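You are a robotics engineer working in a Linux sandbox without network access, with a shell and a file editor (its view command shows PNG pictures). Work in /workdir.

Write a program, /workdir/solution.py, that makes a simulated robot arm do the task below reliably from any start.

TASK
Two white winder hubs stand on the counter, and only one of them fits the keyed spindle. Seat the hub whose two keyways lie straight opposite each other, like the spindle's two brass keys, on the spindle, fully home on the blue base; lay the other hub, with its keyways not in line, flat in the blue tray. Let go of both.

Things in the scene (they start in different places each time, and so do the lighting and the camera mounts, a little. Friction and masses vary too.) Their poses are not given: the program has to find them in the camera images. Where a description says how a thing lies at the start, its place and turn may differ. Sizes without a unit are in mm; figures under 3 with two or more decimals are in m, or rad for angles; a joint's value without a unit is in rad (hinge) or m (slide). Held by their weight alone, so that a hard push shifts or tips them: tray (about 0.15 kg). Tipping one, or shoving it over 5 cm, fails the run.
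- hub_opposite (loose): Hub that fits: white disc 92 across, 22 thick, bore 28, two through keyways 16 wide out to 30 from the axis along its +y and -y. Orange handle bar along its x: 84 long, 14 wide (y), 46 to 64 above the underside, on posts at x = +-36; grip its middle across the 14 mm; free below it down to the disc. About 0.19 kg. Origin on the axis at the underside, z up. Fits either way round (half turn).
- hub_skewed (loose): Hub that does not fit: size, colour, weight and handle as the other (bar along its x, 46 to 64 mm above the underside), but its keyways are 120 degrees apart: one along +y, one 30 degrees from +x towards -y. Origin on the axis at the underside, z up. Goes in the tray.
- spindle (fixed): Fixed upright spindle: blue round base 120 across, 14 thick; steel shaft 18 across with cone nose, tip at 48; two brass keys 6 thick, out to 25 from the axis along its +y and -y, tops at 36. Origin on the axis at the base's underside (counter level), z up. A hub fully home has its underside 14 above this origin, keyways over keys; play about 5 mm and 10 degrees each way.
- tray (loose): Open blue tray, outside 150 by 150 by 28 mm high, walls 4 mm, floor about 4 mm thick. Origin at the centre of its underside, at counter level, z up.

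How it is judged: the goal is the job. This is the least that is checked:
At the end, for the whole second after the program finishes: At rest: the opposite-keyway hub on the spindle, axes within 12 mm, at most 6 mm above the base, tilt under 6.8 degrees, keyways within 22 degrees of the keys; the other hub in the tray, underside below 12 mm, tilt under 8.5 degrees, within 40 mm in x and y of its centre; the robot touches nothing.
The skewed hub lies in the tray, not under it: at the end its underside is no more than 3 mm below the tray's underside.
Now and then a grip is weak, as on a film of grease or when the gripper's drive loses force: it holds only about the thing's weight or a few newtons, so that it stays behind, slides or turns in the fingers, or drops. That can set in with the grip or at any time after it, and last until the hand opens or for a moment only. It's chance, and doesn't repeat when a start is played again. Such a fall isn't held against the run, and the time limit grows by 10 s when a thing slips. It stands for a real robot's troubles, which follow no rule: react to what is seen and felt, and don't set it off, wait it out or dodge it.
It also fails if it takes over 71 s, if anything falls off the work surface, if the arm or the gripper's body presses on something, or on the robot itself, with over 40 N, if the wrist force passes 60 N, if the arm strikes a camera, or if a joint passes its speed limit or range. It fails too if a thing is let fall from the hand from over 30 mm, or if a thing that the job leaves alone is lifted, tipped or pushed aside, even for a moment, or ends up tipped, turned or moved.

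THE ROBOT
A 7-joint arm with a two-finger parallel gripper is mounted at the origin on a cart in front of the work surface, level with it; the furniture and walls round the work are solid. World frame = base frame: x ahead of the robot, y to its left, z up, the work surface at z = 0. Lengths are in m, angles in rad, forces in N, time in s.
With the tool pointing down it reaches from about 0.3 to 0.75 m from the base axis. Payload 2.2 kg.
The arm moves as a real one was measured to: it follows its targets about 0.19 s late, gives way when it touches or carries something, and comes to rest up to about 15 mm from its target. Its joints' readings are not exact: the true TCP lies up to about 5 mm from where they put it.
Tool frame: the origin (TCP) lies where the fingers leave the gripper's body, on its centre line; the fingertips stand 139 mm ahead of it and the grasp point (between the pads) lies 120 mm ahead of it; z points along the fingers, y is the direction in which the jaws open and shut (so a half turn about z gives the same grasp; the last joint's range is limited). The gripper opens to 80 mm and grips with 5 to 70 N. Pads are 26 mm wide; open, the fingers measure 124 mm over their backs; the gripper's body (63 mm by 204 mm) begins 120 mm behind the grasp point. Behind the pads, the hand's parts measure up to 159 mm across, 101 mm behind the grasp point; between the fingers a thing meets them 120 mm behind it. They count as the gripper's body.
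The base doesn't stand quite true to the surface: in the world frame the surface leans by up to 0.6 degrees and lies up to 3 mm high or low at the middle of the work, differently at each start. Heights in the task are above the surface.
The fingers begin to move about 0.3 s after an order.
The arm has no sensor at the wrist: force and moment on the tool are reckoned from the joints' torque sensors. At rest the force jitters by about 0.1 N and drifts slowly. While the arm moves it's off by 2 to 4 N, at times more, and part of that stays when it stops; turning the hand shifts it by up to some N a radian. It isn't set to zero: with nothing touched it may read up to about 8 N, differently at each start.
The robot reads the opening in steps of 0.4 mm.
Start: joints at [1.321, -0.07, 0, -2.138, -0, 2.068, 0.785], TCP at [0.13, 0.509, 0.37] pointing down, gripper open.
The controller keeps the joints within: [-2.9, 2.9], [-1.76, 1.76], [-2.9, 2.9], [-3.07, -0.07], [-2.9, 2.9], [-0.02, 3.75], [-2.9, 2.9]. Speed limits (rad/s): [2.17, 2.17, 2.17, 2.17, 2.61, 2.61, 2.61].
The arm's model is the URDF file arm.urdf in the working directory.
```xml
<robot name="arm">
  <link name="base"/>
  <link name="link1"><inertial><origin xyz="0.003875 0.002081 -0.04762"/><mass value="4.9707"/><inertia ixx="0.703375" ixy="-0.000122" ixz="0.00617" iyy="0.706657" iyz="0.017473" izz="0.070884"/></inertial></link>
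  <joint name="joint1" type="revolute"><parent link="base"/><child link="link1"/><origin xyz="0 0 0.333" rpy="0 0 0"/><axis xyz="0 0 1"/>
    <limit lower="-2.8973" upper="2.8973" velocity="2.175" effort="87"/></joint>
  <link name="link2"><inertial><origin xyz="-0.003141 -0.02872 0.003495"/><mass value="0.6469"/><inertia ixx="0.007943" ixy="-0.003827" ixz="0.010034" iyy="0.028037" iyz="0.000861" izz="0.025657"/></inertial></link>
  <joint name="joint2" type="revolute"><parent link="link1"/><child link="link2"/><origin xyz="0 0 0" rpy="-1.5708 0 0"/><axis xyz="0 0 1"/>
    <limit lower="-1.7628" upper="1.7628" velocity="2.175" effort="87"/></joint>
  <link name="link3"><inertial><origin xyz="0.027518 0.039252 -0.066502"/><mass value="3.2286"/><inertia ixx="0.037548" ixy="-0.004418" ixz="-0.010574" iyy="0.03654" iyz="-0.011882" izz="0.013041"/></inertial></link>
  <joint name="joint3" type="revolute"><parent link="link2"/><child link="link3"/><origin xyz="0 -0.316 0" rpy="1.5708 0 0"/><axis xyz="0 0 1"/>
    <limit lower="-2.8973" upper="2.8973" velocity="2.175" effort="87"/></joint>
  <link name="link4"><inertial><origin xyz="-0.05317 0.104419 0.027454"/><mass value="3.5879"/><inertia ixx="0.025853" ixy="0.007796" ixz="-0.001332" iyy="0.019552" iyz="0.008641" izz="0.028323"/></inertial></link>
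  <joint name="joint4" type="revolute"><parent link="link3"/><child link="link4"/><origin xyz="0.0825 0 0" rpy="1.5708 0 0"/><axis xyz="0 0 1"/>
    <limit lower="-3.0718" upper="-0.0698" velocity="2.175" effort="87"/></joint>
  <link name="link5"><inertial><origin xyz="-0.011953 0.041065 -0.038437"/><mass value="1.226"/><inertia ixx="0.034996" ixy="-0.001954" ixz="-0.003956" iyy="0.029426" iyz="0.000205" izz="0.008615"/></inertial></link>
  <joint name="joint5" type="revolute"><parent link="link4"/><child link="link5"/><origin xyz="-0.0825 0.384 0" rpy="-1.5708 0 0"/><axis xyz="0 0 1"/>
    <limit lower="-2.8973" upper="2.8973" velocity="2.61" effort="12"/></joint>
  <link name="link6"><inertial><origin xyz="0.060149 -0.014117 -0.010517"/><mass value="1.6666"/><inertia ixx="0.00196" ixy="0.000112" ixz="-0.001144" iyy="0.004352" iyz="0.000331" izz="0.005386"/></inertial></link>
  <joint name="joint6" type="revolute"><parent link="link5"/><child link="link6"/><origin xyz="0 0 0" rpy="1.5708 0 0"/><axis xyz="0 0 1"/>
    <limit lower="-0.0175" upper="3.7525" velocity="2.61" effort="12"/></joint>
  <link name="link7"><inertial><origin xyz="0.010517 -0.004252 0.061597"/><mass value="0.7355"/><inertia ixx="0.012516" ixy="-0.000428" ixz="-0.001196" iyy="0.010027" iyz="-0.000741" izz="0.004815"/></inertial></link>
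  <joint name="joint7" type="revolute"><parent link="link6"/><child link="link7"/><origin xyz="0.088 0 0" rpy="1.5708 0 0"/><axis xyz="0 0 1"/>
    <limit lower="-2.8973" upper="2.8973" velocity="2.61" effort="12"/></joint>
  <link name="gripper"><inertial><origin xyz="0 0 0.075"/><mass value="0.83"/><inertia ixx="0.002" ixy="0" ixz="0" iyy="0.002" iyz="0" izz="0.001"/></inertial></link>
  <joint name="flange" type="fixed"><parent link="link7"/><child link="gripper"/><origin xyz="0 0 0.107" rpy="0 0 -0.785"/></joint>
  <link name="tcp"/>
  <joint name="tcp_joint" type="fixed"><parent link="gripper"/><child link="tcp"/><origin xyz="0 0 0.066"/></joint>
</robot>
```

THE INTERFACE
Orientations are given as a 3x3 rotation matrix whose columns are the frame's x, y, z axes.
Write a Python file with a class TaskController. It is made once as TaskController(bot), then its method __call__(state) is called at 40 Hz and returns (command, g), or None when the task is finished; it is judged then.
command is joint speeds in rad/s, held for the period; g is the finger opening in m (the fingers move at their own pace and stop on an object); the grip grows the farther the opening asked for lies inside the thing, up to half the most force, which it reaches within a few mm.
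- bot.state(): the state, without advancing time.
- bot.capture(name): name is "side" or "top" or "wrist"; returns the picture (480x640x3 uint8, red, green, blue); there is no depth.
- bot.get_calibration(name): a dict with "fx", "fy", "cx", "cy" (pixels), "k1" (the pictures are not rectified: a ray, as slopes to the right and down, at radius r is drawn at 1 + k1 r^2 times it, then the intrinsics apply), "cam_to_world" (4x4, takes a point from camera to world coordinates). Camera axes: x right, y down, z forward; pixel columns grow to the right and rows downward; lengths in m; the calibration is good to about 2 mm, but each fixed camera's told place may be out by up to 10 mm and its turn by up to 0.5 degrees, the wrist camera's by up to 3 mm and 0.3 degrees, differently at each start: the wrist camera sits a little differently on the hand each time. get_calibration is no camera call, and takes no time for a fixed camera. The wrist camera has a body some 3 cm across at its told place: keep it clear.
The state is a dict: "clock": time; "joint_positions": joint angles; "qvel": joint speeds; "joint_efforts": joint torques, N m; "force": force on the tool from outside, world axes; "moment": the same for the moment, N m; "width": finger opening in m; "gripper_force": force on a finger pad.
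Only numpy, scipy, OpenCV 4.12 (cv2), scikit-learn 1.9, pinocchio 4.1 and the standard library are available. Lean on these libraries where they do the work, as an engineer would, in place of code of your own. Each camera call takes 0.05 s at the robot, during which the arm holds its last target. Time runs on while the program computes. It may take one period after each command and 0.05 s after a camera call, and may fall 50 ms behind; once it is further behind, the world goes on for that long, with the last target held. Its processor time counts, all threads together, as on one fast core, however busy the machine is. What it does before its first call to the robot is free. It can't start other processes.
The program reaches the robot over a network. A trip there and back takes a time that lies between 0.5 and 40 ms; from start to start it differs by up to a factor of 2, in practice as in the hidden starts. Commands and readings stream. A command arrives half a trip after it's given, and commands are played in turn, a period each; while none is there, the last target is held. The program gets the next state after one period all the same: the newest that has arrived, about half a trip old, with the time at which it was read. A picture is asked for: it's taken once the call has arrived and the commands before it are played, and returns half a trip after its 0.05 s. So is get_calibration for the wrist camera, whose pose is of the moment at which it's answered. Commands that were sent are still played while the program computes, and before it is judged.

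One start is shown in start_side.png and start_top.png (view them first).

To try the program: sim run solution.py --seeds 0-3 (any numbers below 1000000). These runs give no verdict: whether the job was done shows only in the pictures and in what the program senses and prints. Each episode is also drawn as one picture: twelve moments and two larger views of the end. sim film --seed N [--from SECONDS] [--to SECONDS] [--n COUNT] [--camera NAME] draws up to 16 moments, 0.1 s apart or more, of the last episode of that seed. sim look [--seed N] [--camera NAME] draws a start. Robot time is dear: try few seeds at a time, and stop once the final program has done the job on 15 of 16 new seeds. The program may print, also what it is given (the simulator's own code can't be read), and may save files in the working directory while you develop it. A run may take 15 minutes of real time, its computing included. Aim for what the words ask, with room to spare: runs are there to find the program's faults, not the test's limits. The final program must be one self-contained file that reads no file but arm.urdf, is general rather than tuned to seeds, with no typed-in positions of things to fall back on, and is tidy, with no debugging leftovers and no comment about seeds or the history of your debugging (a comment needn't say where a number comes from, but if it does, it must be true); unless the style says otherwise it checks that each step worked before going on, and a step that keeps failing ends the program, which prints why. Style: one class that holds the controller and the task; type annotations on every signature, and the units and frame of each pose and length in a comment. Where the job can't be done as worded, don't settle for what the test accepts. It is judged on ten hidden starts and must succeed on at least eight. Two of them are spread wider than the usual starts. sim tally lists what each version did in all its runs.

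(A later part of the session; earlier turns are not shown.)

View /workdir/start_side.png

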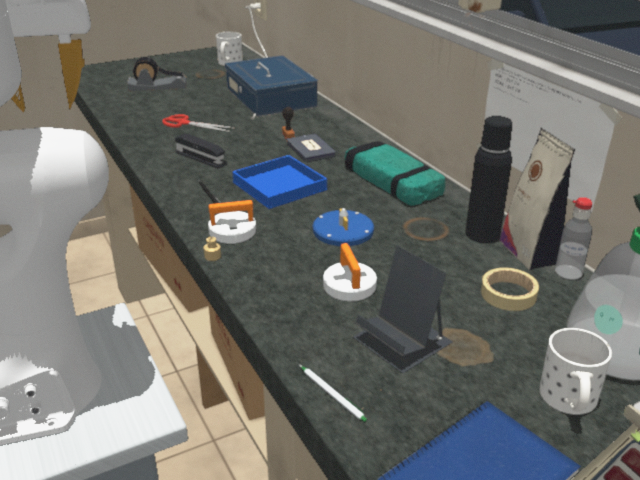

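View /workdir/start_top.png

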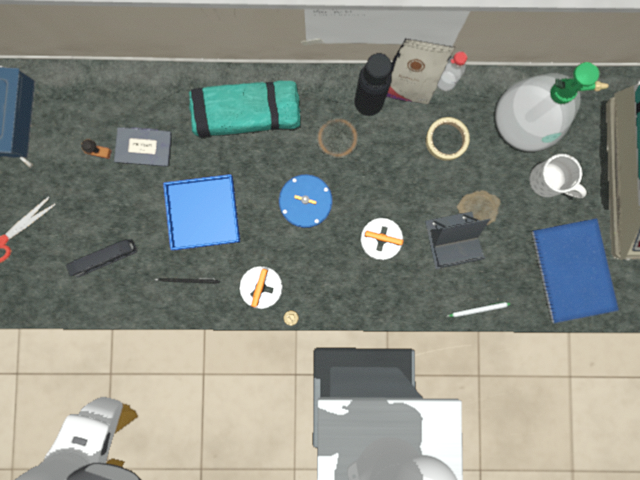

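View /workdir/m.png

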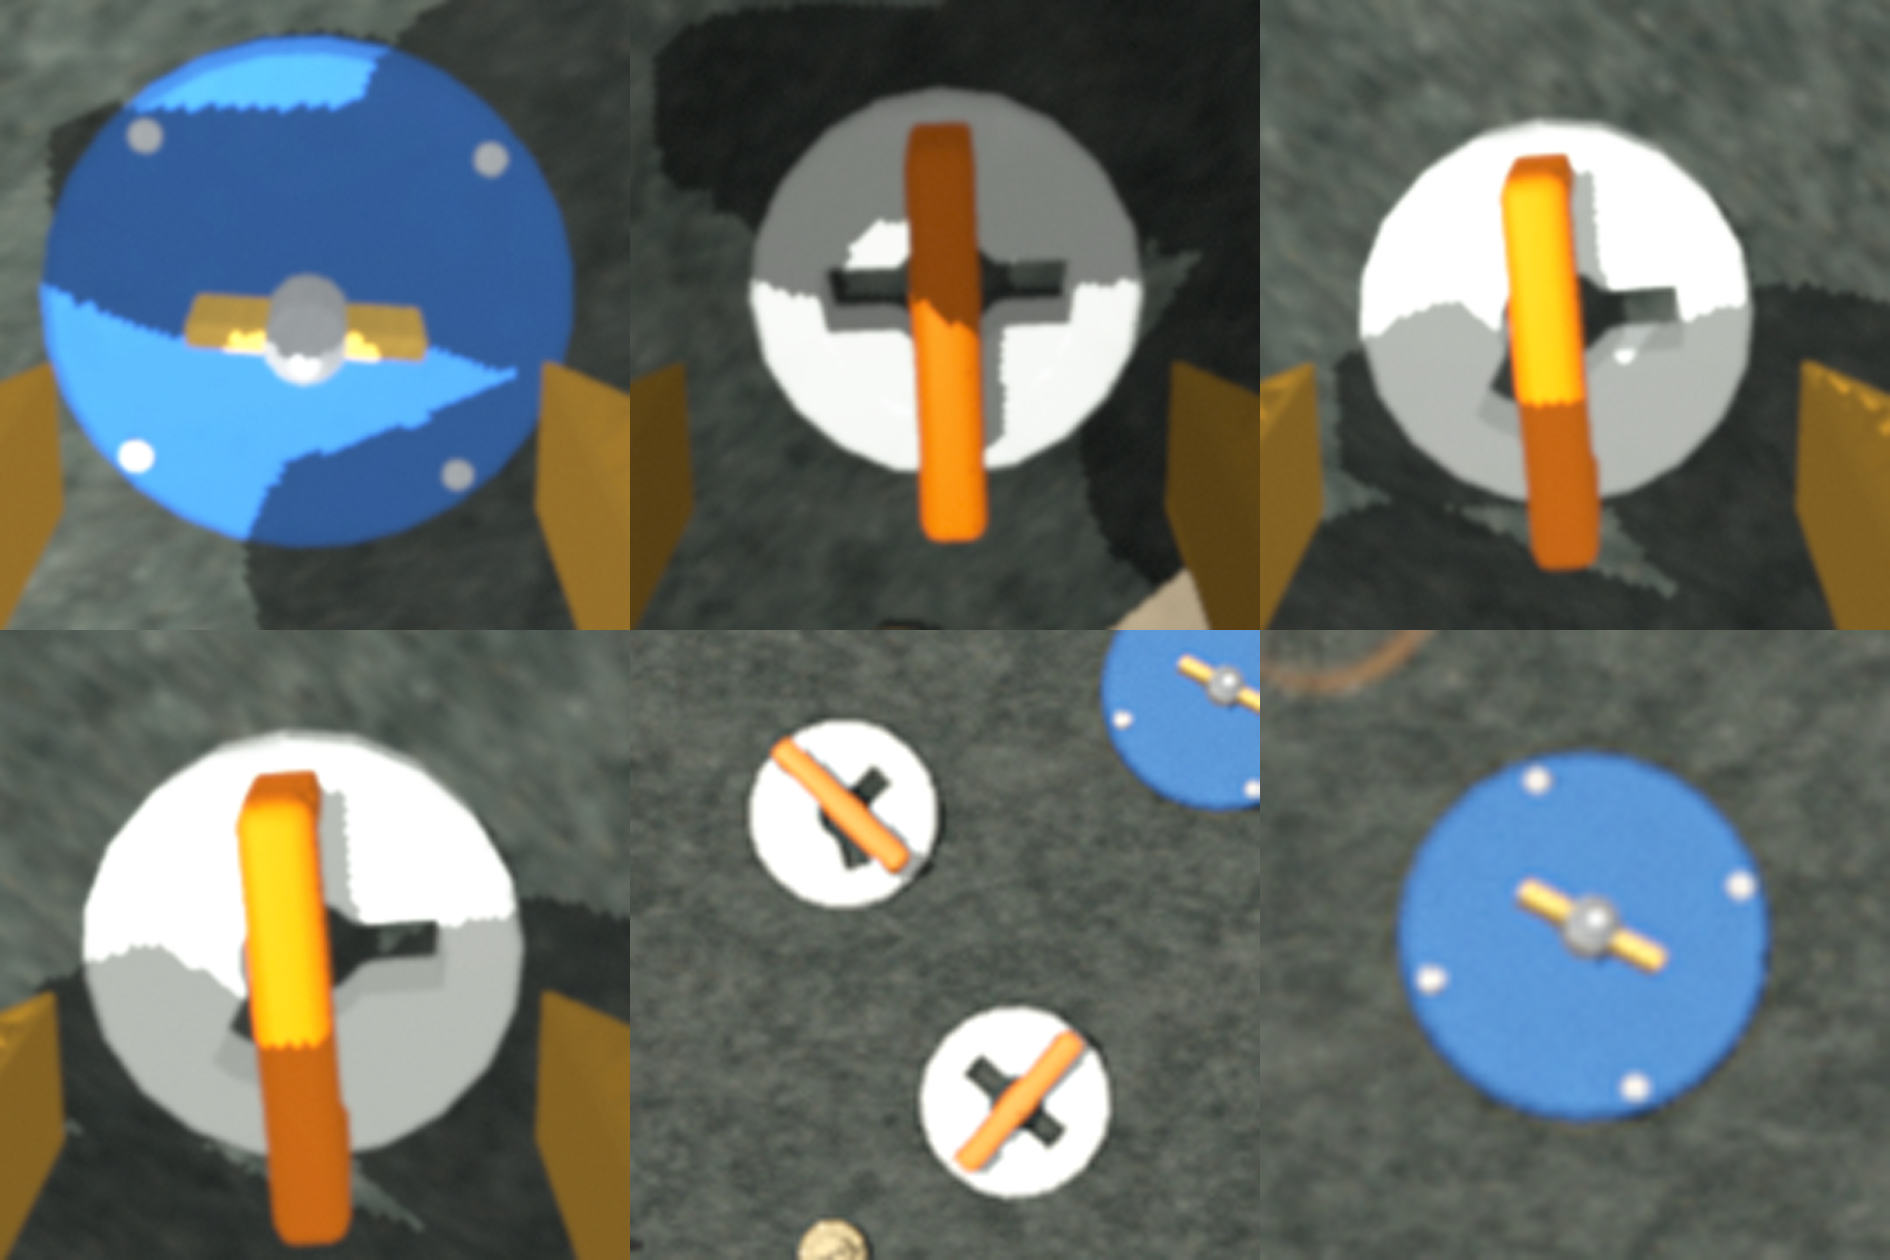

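```bash
cd /workdir; for s in $(seq 8 43); do f=$(sim look --seed $s --camera top | awk '{print $2}'); cp $f d/top_$s.png; done; python3 - <<'E'
import cv2,numpy as np,pickle
ims=[cv2.imread(f'd/top_{s}.png')[40:350,150:520] for s in range(8,44)]
cv2.imwrite('m.png',cv2.resize(np.vstack([np.hstack(ims[i:i+6]) for i in range(0,36,6)]),None,fx=.9,fy=.9,interpolation=cv2.INTER_AREA))
log,sh=pickle.load(open('d/p1.pkl','rb'))
def ray(i,u,v):
    c=sh[i][2]; r=c['cam_to_world'][:3,:3]@[(u-c['cx'])/c['fx'],(v-c['cy'])/c['fy'],1]; return c['cam_to_world'][:3,3],r/np.linalg.norm(r)
def tri(a,b):
    (o,r),(p,s)=ray(0,*a),ray(1,*b); t=np.linalg.lstsq(np.c_[r,-s],p-o,rcond=None)[0]; return (o+t[0]*r).round(3),(p+t[1]*s).round(3)
print('thermos',tri((394,79),(489,123)));print('stand',tri((453,226),(395,251)),tri((499,222),(446,267)));print('weight',tri((305,328),(206,250)));print('bag',tri((445,57),(548,133)));print('mug',tri((549,195),(532,322)))
E
```

View /workdir/m.png

```text
thermos (array([0.83 , 0.046, 0.233]), array([0.823, 0.051, 0.229]))
stand (array([ 0.554, -0.086,  0.124]), array([ 0.532, -0.073,  0.119])) (array([ 0.561, -0.178,  0.137]), array([ 0.552, -0.172,  0.134]))
weight (array([0.339, 0.225, 0.035]), array([0.33 , 0.229, 0.036]))
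bag (array([ 0.873, -0.054,  0.237]), array([ 0.866, -0.048,  0.233]))
mug (array([ 0.625, -0.3  ,  0.091]), array([ 0.612, -0.291,  0.086]))
```

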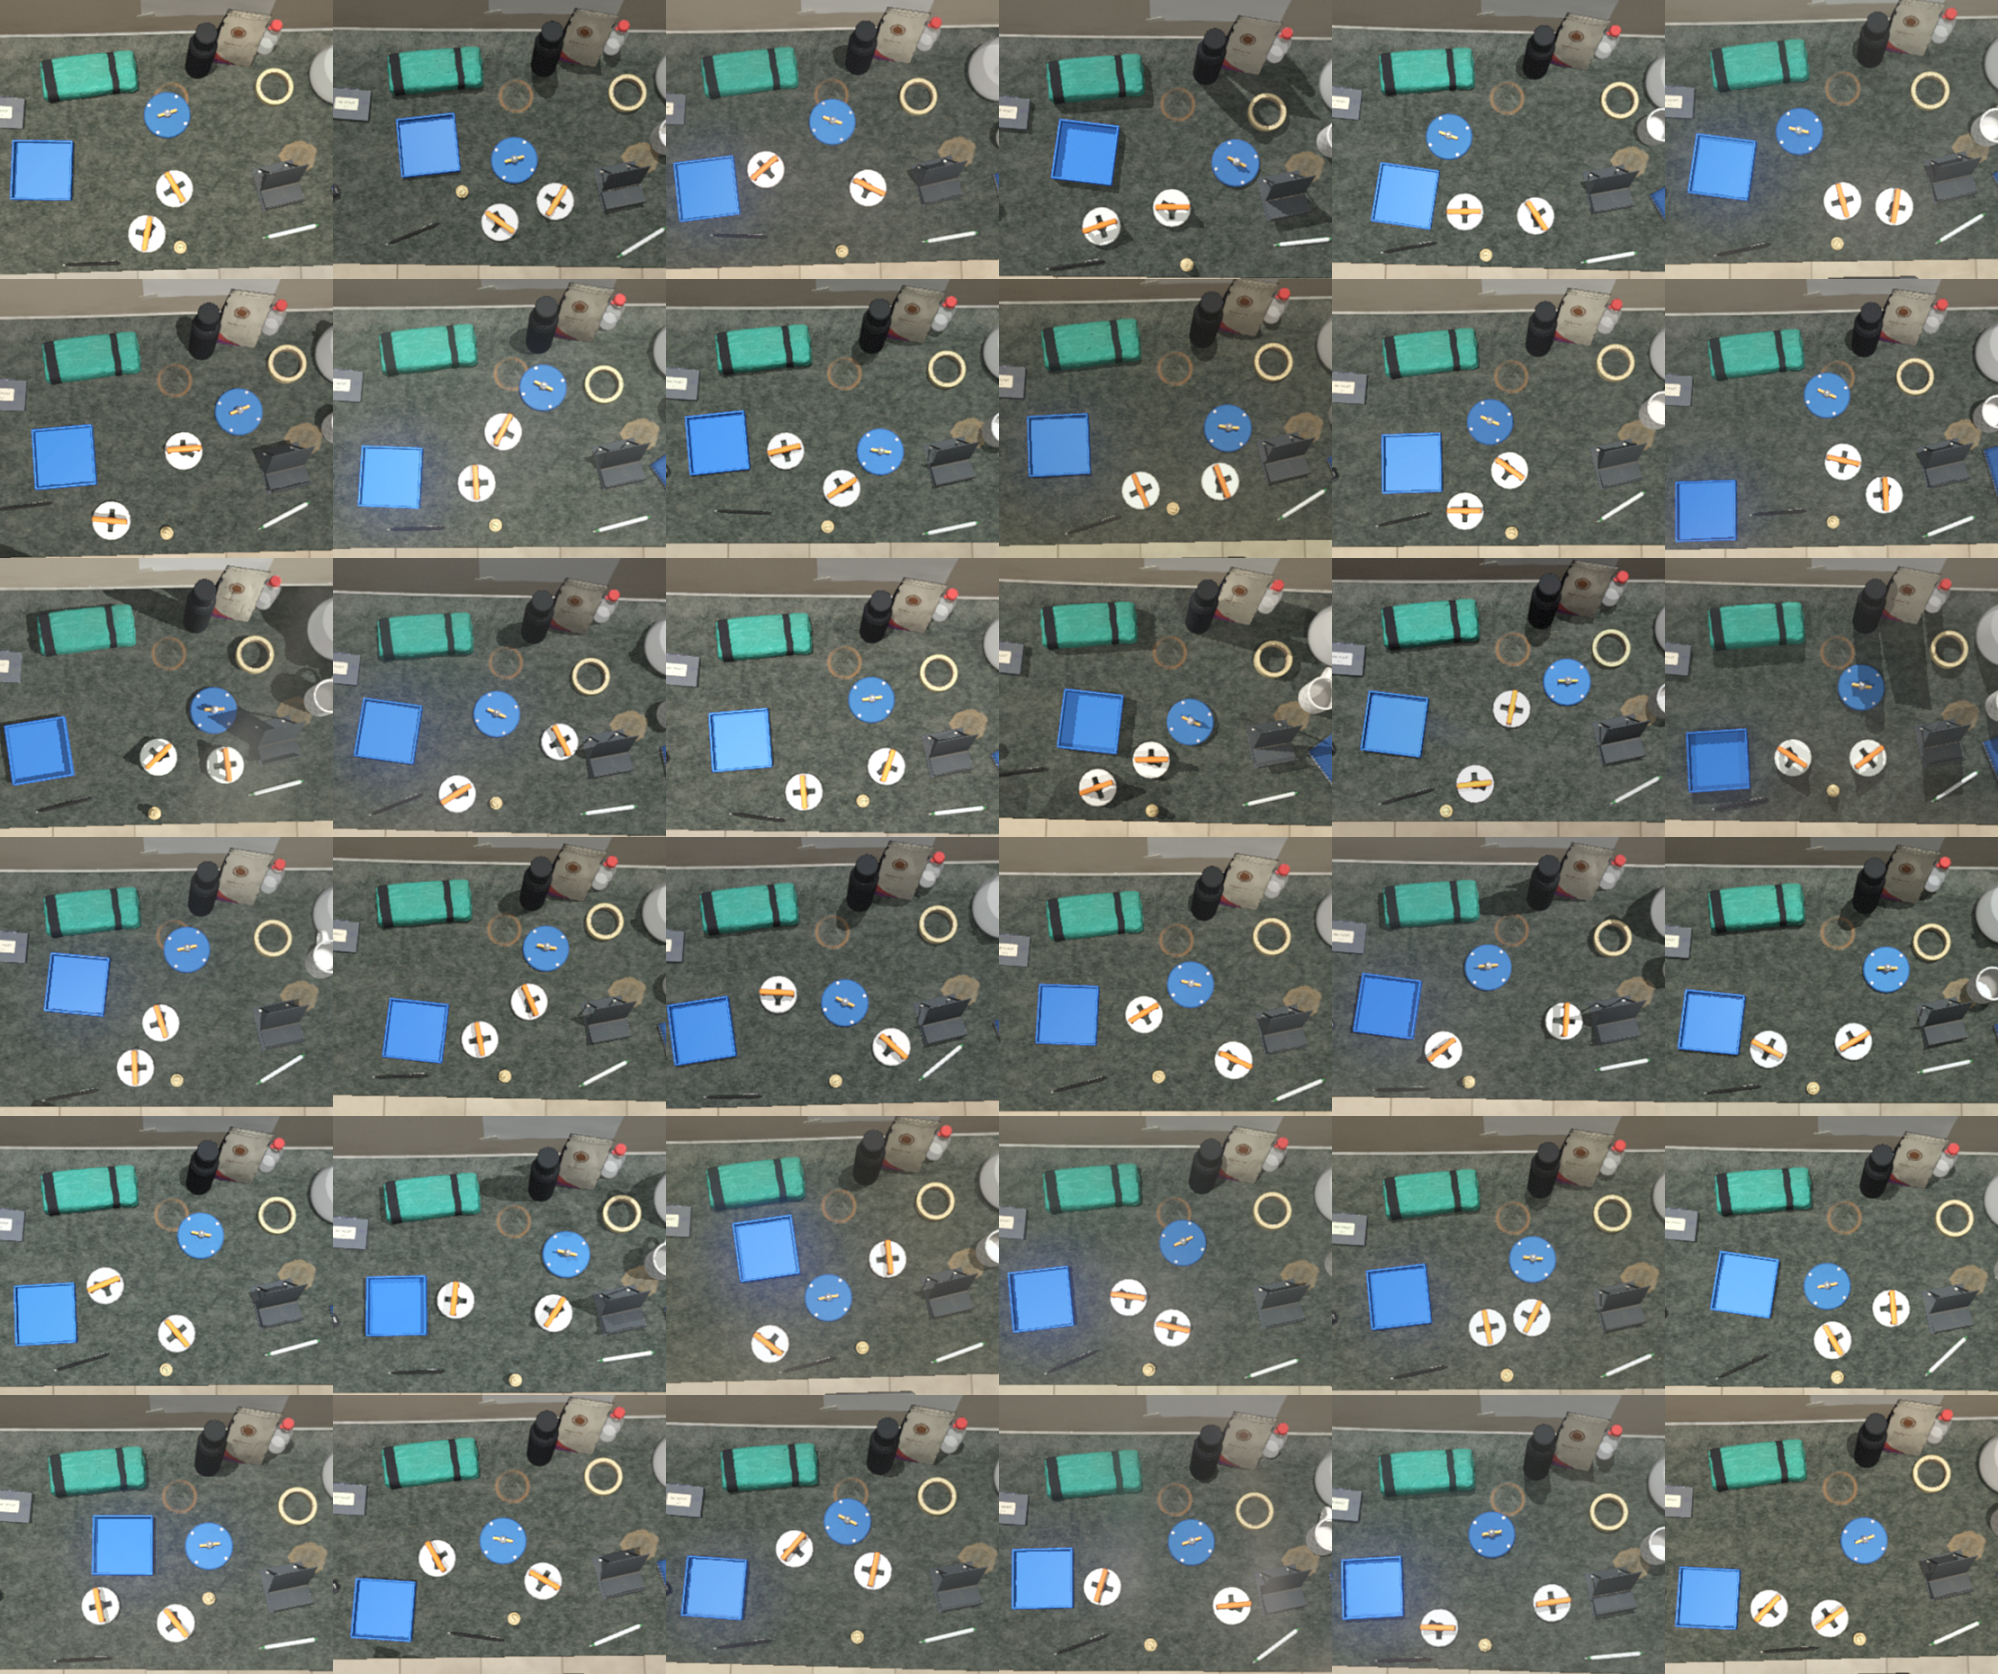

